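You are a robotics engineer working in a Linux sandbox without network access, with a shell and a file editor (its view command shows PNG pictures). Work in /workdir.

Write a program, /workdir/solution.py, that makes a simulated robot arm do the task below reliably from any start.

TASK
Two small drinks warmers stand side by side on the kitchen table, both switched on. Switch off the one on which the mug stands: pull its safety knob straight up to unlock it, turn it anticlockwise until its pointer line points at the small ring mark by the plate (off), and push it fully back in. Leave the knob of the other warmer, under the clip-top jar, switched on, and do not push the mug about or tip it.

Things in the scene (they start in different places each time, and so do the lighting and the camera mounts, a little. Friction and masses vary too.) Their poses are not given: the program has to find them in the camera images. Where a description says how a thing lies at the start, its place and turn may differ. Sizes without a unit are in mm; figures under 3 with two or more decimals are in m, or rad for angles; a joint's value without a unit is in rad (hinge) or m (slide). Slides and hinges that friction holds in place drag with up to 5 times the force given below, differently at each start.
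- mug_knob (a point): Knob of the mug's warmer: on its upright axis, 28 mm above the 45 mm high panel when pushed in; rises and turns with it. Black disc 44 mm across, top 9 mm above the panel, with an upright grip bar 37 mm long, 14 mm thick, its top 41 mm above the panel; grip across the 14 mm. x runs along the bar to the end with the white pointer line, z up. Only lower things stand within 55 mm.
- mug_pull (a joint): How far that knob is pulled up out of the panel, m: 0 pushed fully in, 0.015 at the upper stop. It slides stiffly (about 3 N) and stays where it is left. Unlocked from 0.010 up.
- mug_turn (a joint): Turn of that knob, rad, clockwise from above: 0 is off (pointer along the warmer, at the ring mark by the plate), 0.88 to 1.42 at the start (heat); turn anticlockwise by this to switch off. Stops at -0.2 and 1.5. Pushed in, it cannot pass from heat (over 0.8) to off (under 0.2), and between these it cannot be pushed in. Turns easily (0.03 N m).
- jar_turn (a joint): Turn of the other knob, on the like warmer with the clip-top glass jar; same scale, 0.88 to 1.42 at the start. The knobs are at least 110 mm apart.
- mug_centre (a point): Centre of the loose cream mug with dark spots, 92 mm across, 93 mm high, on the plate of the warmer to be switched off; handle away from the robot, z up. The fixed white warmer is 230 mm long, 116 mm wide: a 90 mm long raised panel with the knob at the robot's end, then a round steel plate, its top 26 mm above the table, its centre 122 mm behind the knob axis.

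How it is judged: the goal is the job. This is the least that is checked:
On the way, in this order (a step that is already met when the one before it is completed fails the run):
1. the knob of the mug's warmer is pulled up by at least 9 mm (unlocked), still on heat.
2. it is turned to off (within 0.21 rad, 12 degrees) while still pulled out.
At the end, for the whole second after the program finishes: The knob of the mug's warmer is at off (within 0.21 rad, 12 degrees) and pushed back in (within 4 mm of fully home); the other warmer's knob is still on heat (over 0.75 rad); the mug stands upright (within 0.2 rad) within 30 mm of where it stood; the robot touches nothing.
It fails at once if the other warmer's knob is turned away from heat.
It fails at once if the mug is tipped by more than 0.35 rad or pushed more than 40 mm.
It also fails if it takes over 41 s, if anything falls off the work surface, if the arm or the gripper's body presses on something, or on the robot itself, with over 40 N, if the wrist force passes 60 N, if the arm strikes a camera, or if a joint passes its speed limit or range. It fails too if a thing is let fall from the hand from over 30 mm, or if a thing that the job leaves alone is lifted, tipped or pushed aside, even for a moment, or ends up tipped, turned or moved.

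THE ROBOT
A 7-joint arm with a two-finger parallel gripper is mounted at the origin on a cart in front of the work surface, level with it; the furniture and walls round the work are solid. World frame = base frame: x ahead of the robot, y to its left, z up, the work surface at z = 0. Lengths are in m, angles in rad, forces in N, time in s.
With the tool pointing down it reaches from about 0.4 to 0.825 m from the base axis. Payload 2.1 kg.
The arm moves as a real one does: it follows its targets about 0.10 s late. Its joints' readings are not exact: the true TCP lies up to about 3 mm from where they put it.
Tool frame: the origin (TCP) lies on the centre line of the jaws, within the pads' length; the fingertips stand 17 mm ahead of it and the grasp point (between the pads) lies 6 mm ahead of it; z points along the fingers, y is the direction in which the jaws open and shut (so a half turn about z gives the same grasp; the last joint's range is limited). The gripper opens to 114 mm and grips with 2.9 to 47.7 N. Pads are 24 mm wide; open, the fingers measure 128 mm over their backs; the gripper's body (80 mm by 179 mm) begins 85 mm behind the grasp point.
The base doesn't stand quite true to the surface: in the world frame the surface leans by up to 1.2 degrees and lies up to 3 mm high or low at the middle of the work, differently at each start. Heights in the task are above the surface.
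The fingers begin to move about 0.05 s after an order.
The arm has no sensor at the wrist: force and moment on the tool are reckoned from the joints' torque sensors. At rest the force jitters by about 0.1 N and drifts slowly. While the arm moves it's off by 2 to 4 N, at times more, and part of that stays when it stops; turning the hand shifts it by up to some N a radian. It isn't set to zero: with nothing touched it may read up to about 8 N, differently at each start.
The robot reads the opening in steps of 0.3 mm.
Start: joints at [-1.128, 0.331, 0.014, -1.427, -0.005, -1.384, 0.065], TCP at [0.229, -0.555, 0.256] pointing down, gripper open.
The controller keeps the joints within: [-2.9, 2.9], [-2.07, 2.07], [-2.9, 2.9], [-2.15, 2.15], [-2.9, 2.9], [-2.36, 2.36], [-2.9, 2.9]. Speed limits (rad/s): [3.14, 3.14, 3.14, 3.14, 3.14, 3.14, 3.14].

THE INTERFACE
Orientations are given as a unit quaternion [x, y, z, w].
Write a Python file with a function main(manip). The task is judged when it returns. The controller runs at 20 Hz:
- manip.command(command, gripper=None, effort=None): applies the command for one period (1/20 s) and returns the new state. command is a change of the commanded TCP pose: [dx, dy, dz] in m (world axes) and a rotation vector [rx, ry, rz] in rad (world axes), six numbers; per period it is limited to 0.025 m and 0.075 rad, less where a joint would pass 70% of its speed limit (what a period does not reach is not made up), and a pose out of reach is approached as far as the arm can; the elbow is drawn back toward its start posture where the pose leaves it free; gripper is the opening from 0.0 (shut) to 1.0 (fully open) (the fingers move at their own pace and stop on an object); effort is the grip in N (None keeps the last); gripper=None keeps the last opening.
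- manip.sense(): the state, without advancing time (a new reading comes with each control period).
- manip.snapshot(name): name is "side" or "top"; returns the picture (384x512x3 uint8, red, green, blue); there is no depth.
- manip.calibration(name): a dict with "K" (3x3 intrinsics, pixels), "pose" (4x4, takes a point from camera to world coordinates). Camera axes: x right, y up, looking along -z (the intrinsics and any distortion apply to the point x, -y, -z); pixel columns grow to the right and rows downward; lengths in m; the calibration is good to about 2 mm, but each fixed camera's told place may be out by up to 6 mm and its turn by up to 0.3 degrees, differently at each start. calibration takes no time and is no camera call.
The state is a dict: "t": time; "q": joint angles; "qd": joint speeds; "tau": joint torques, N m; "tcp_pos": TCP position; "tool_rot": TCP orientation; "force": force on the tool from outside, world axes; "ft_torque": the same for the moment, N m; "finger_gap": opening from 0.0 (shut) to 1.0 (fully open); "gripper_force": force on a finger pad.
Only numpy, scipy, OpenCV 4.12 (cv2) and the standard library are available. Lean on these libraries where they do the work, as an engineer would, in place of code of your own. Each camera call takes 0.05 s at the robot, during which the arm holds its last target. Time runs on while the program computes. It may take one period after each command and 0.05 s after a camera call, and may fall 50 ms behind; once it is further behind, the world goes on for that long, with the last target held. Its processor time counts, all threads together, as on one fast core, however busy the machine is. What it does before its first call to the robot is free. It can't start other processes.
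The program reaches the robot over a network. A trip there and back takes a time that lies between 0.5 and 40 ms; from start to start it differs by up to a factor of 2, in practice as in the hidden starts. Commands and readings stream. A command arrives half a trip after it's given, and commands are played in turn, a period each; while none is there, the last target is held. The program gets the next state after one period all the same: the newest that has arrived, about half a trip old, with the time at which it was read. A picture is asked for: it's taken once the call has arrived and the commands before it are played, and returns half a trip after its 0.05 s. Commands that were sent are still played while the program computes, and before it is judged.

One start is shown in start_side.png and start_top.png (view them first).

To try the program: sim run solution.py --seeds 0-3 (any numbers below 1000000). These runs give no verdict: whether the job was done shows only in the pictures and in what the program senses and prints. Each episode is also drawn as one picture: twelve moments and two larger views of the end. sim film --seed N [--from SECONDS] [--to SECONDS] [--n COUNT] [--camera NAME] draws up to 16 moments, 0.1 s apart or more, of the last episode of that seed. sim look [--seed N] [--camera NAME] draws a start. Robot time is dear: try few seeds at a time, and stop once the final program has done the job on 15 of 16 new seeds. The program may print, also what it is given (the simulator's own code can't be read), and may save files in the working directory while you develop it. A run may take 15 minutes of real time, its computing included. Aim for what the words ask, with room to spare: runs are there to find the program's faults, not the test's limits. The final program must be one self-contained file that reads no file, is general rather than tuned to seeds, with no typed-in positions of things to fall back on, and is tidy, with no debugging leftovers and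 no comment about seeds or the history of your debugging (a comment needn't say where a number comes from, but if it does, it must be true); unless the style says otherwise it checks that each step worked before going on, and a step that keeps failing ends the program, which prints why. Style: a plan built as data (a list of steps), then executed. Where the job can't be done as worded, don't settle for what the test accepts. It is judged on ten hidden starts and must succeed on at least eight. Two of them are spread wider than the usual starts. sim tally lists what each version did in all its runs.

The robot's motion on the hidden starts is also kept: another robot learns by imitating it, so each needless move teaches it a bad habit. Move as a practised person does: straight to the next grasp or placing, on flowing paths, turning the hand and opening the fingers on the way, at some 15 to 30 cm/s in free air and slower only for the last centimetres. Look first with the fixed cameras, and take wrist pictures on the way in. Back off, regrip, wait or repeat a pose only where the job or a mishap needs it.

View /workdir/start_side.png

View /workdir/start_top.png

```bash
cd /workdir; ls -la; sim --help; python -V; nproc
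```

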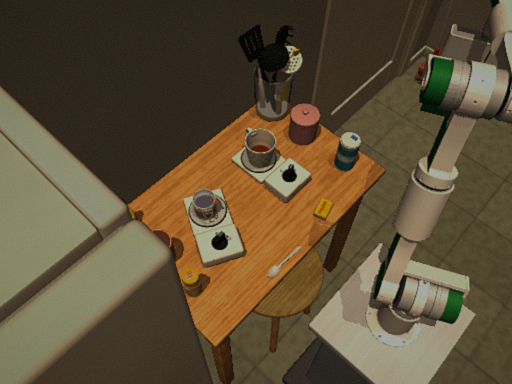

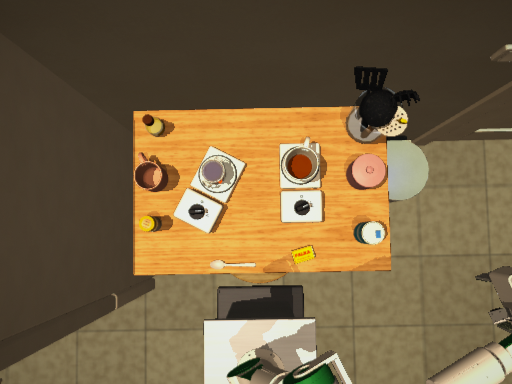

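```text
total 548
drwxr-xr-x  3 agent agent   4096 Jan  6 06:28 .
drwxr-xr-x 23 root  root    4096 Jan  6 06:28 ..
drwxr-xr-x  2 agent agent   4096 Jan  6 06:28 pics
-rw-r--r--  1 agent agent 324716 Jan  1  1970 start_side.png
-rw-r--r--  1 agent agent 219013 Jan  1  1970 start_top.png
usage: sim [-h] {run,look,film,tally} ...

positional arguments:
  {run,look,film,tally}

options:
  -h, --help            show this help message and exit
Python 3.13.15
4
```

```bash
cd /workdir; sim run --help; sim look --help; sim film --help; sim tally; ls pics
python -c "
import cv2
a=cv2.imread('start_top.png');b=cv2.imread('start_side.png')
A=cv2.resize(a[125:245,165:335],None,fx=7,fy=7,interpolation=cv2.INTER_CUBIC)
B=cv2.resize(b[120:275,165:335],None,fx=7,fy=7,interpolation=cv2.INTER_CUBIC)
cv2.imwrite('/tmp/a.png',A);cv2.imwrite('/tmp/b.png',B)"
```

View /tmp/a.png

View /tmp/b.png

```text
usage: sim run [-h] [--seeds SEEDS] [--film] program

positional arguments:
  program

options:
  -h, --help     show this help message and exit
  --seeds SEEDS
  --film
usage: sim look [-h] [--seed SEED] [--camera CAMERA]

options:
  -h, --help       show this help message and exit
  --seed SEED
  --camera CAMERA
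usage: sim film [-h] [--seed SEED] [--from START] [--to STOP] [--n N]
                [--camera CAMERA]

options:
  -h, --help       show this help message and exit
  --seed SEED
  --from START
  --to STOP
  --n N
  --camera CAMERA
no runs yet
```

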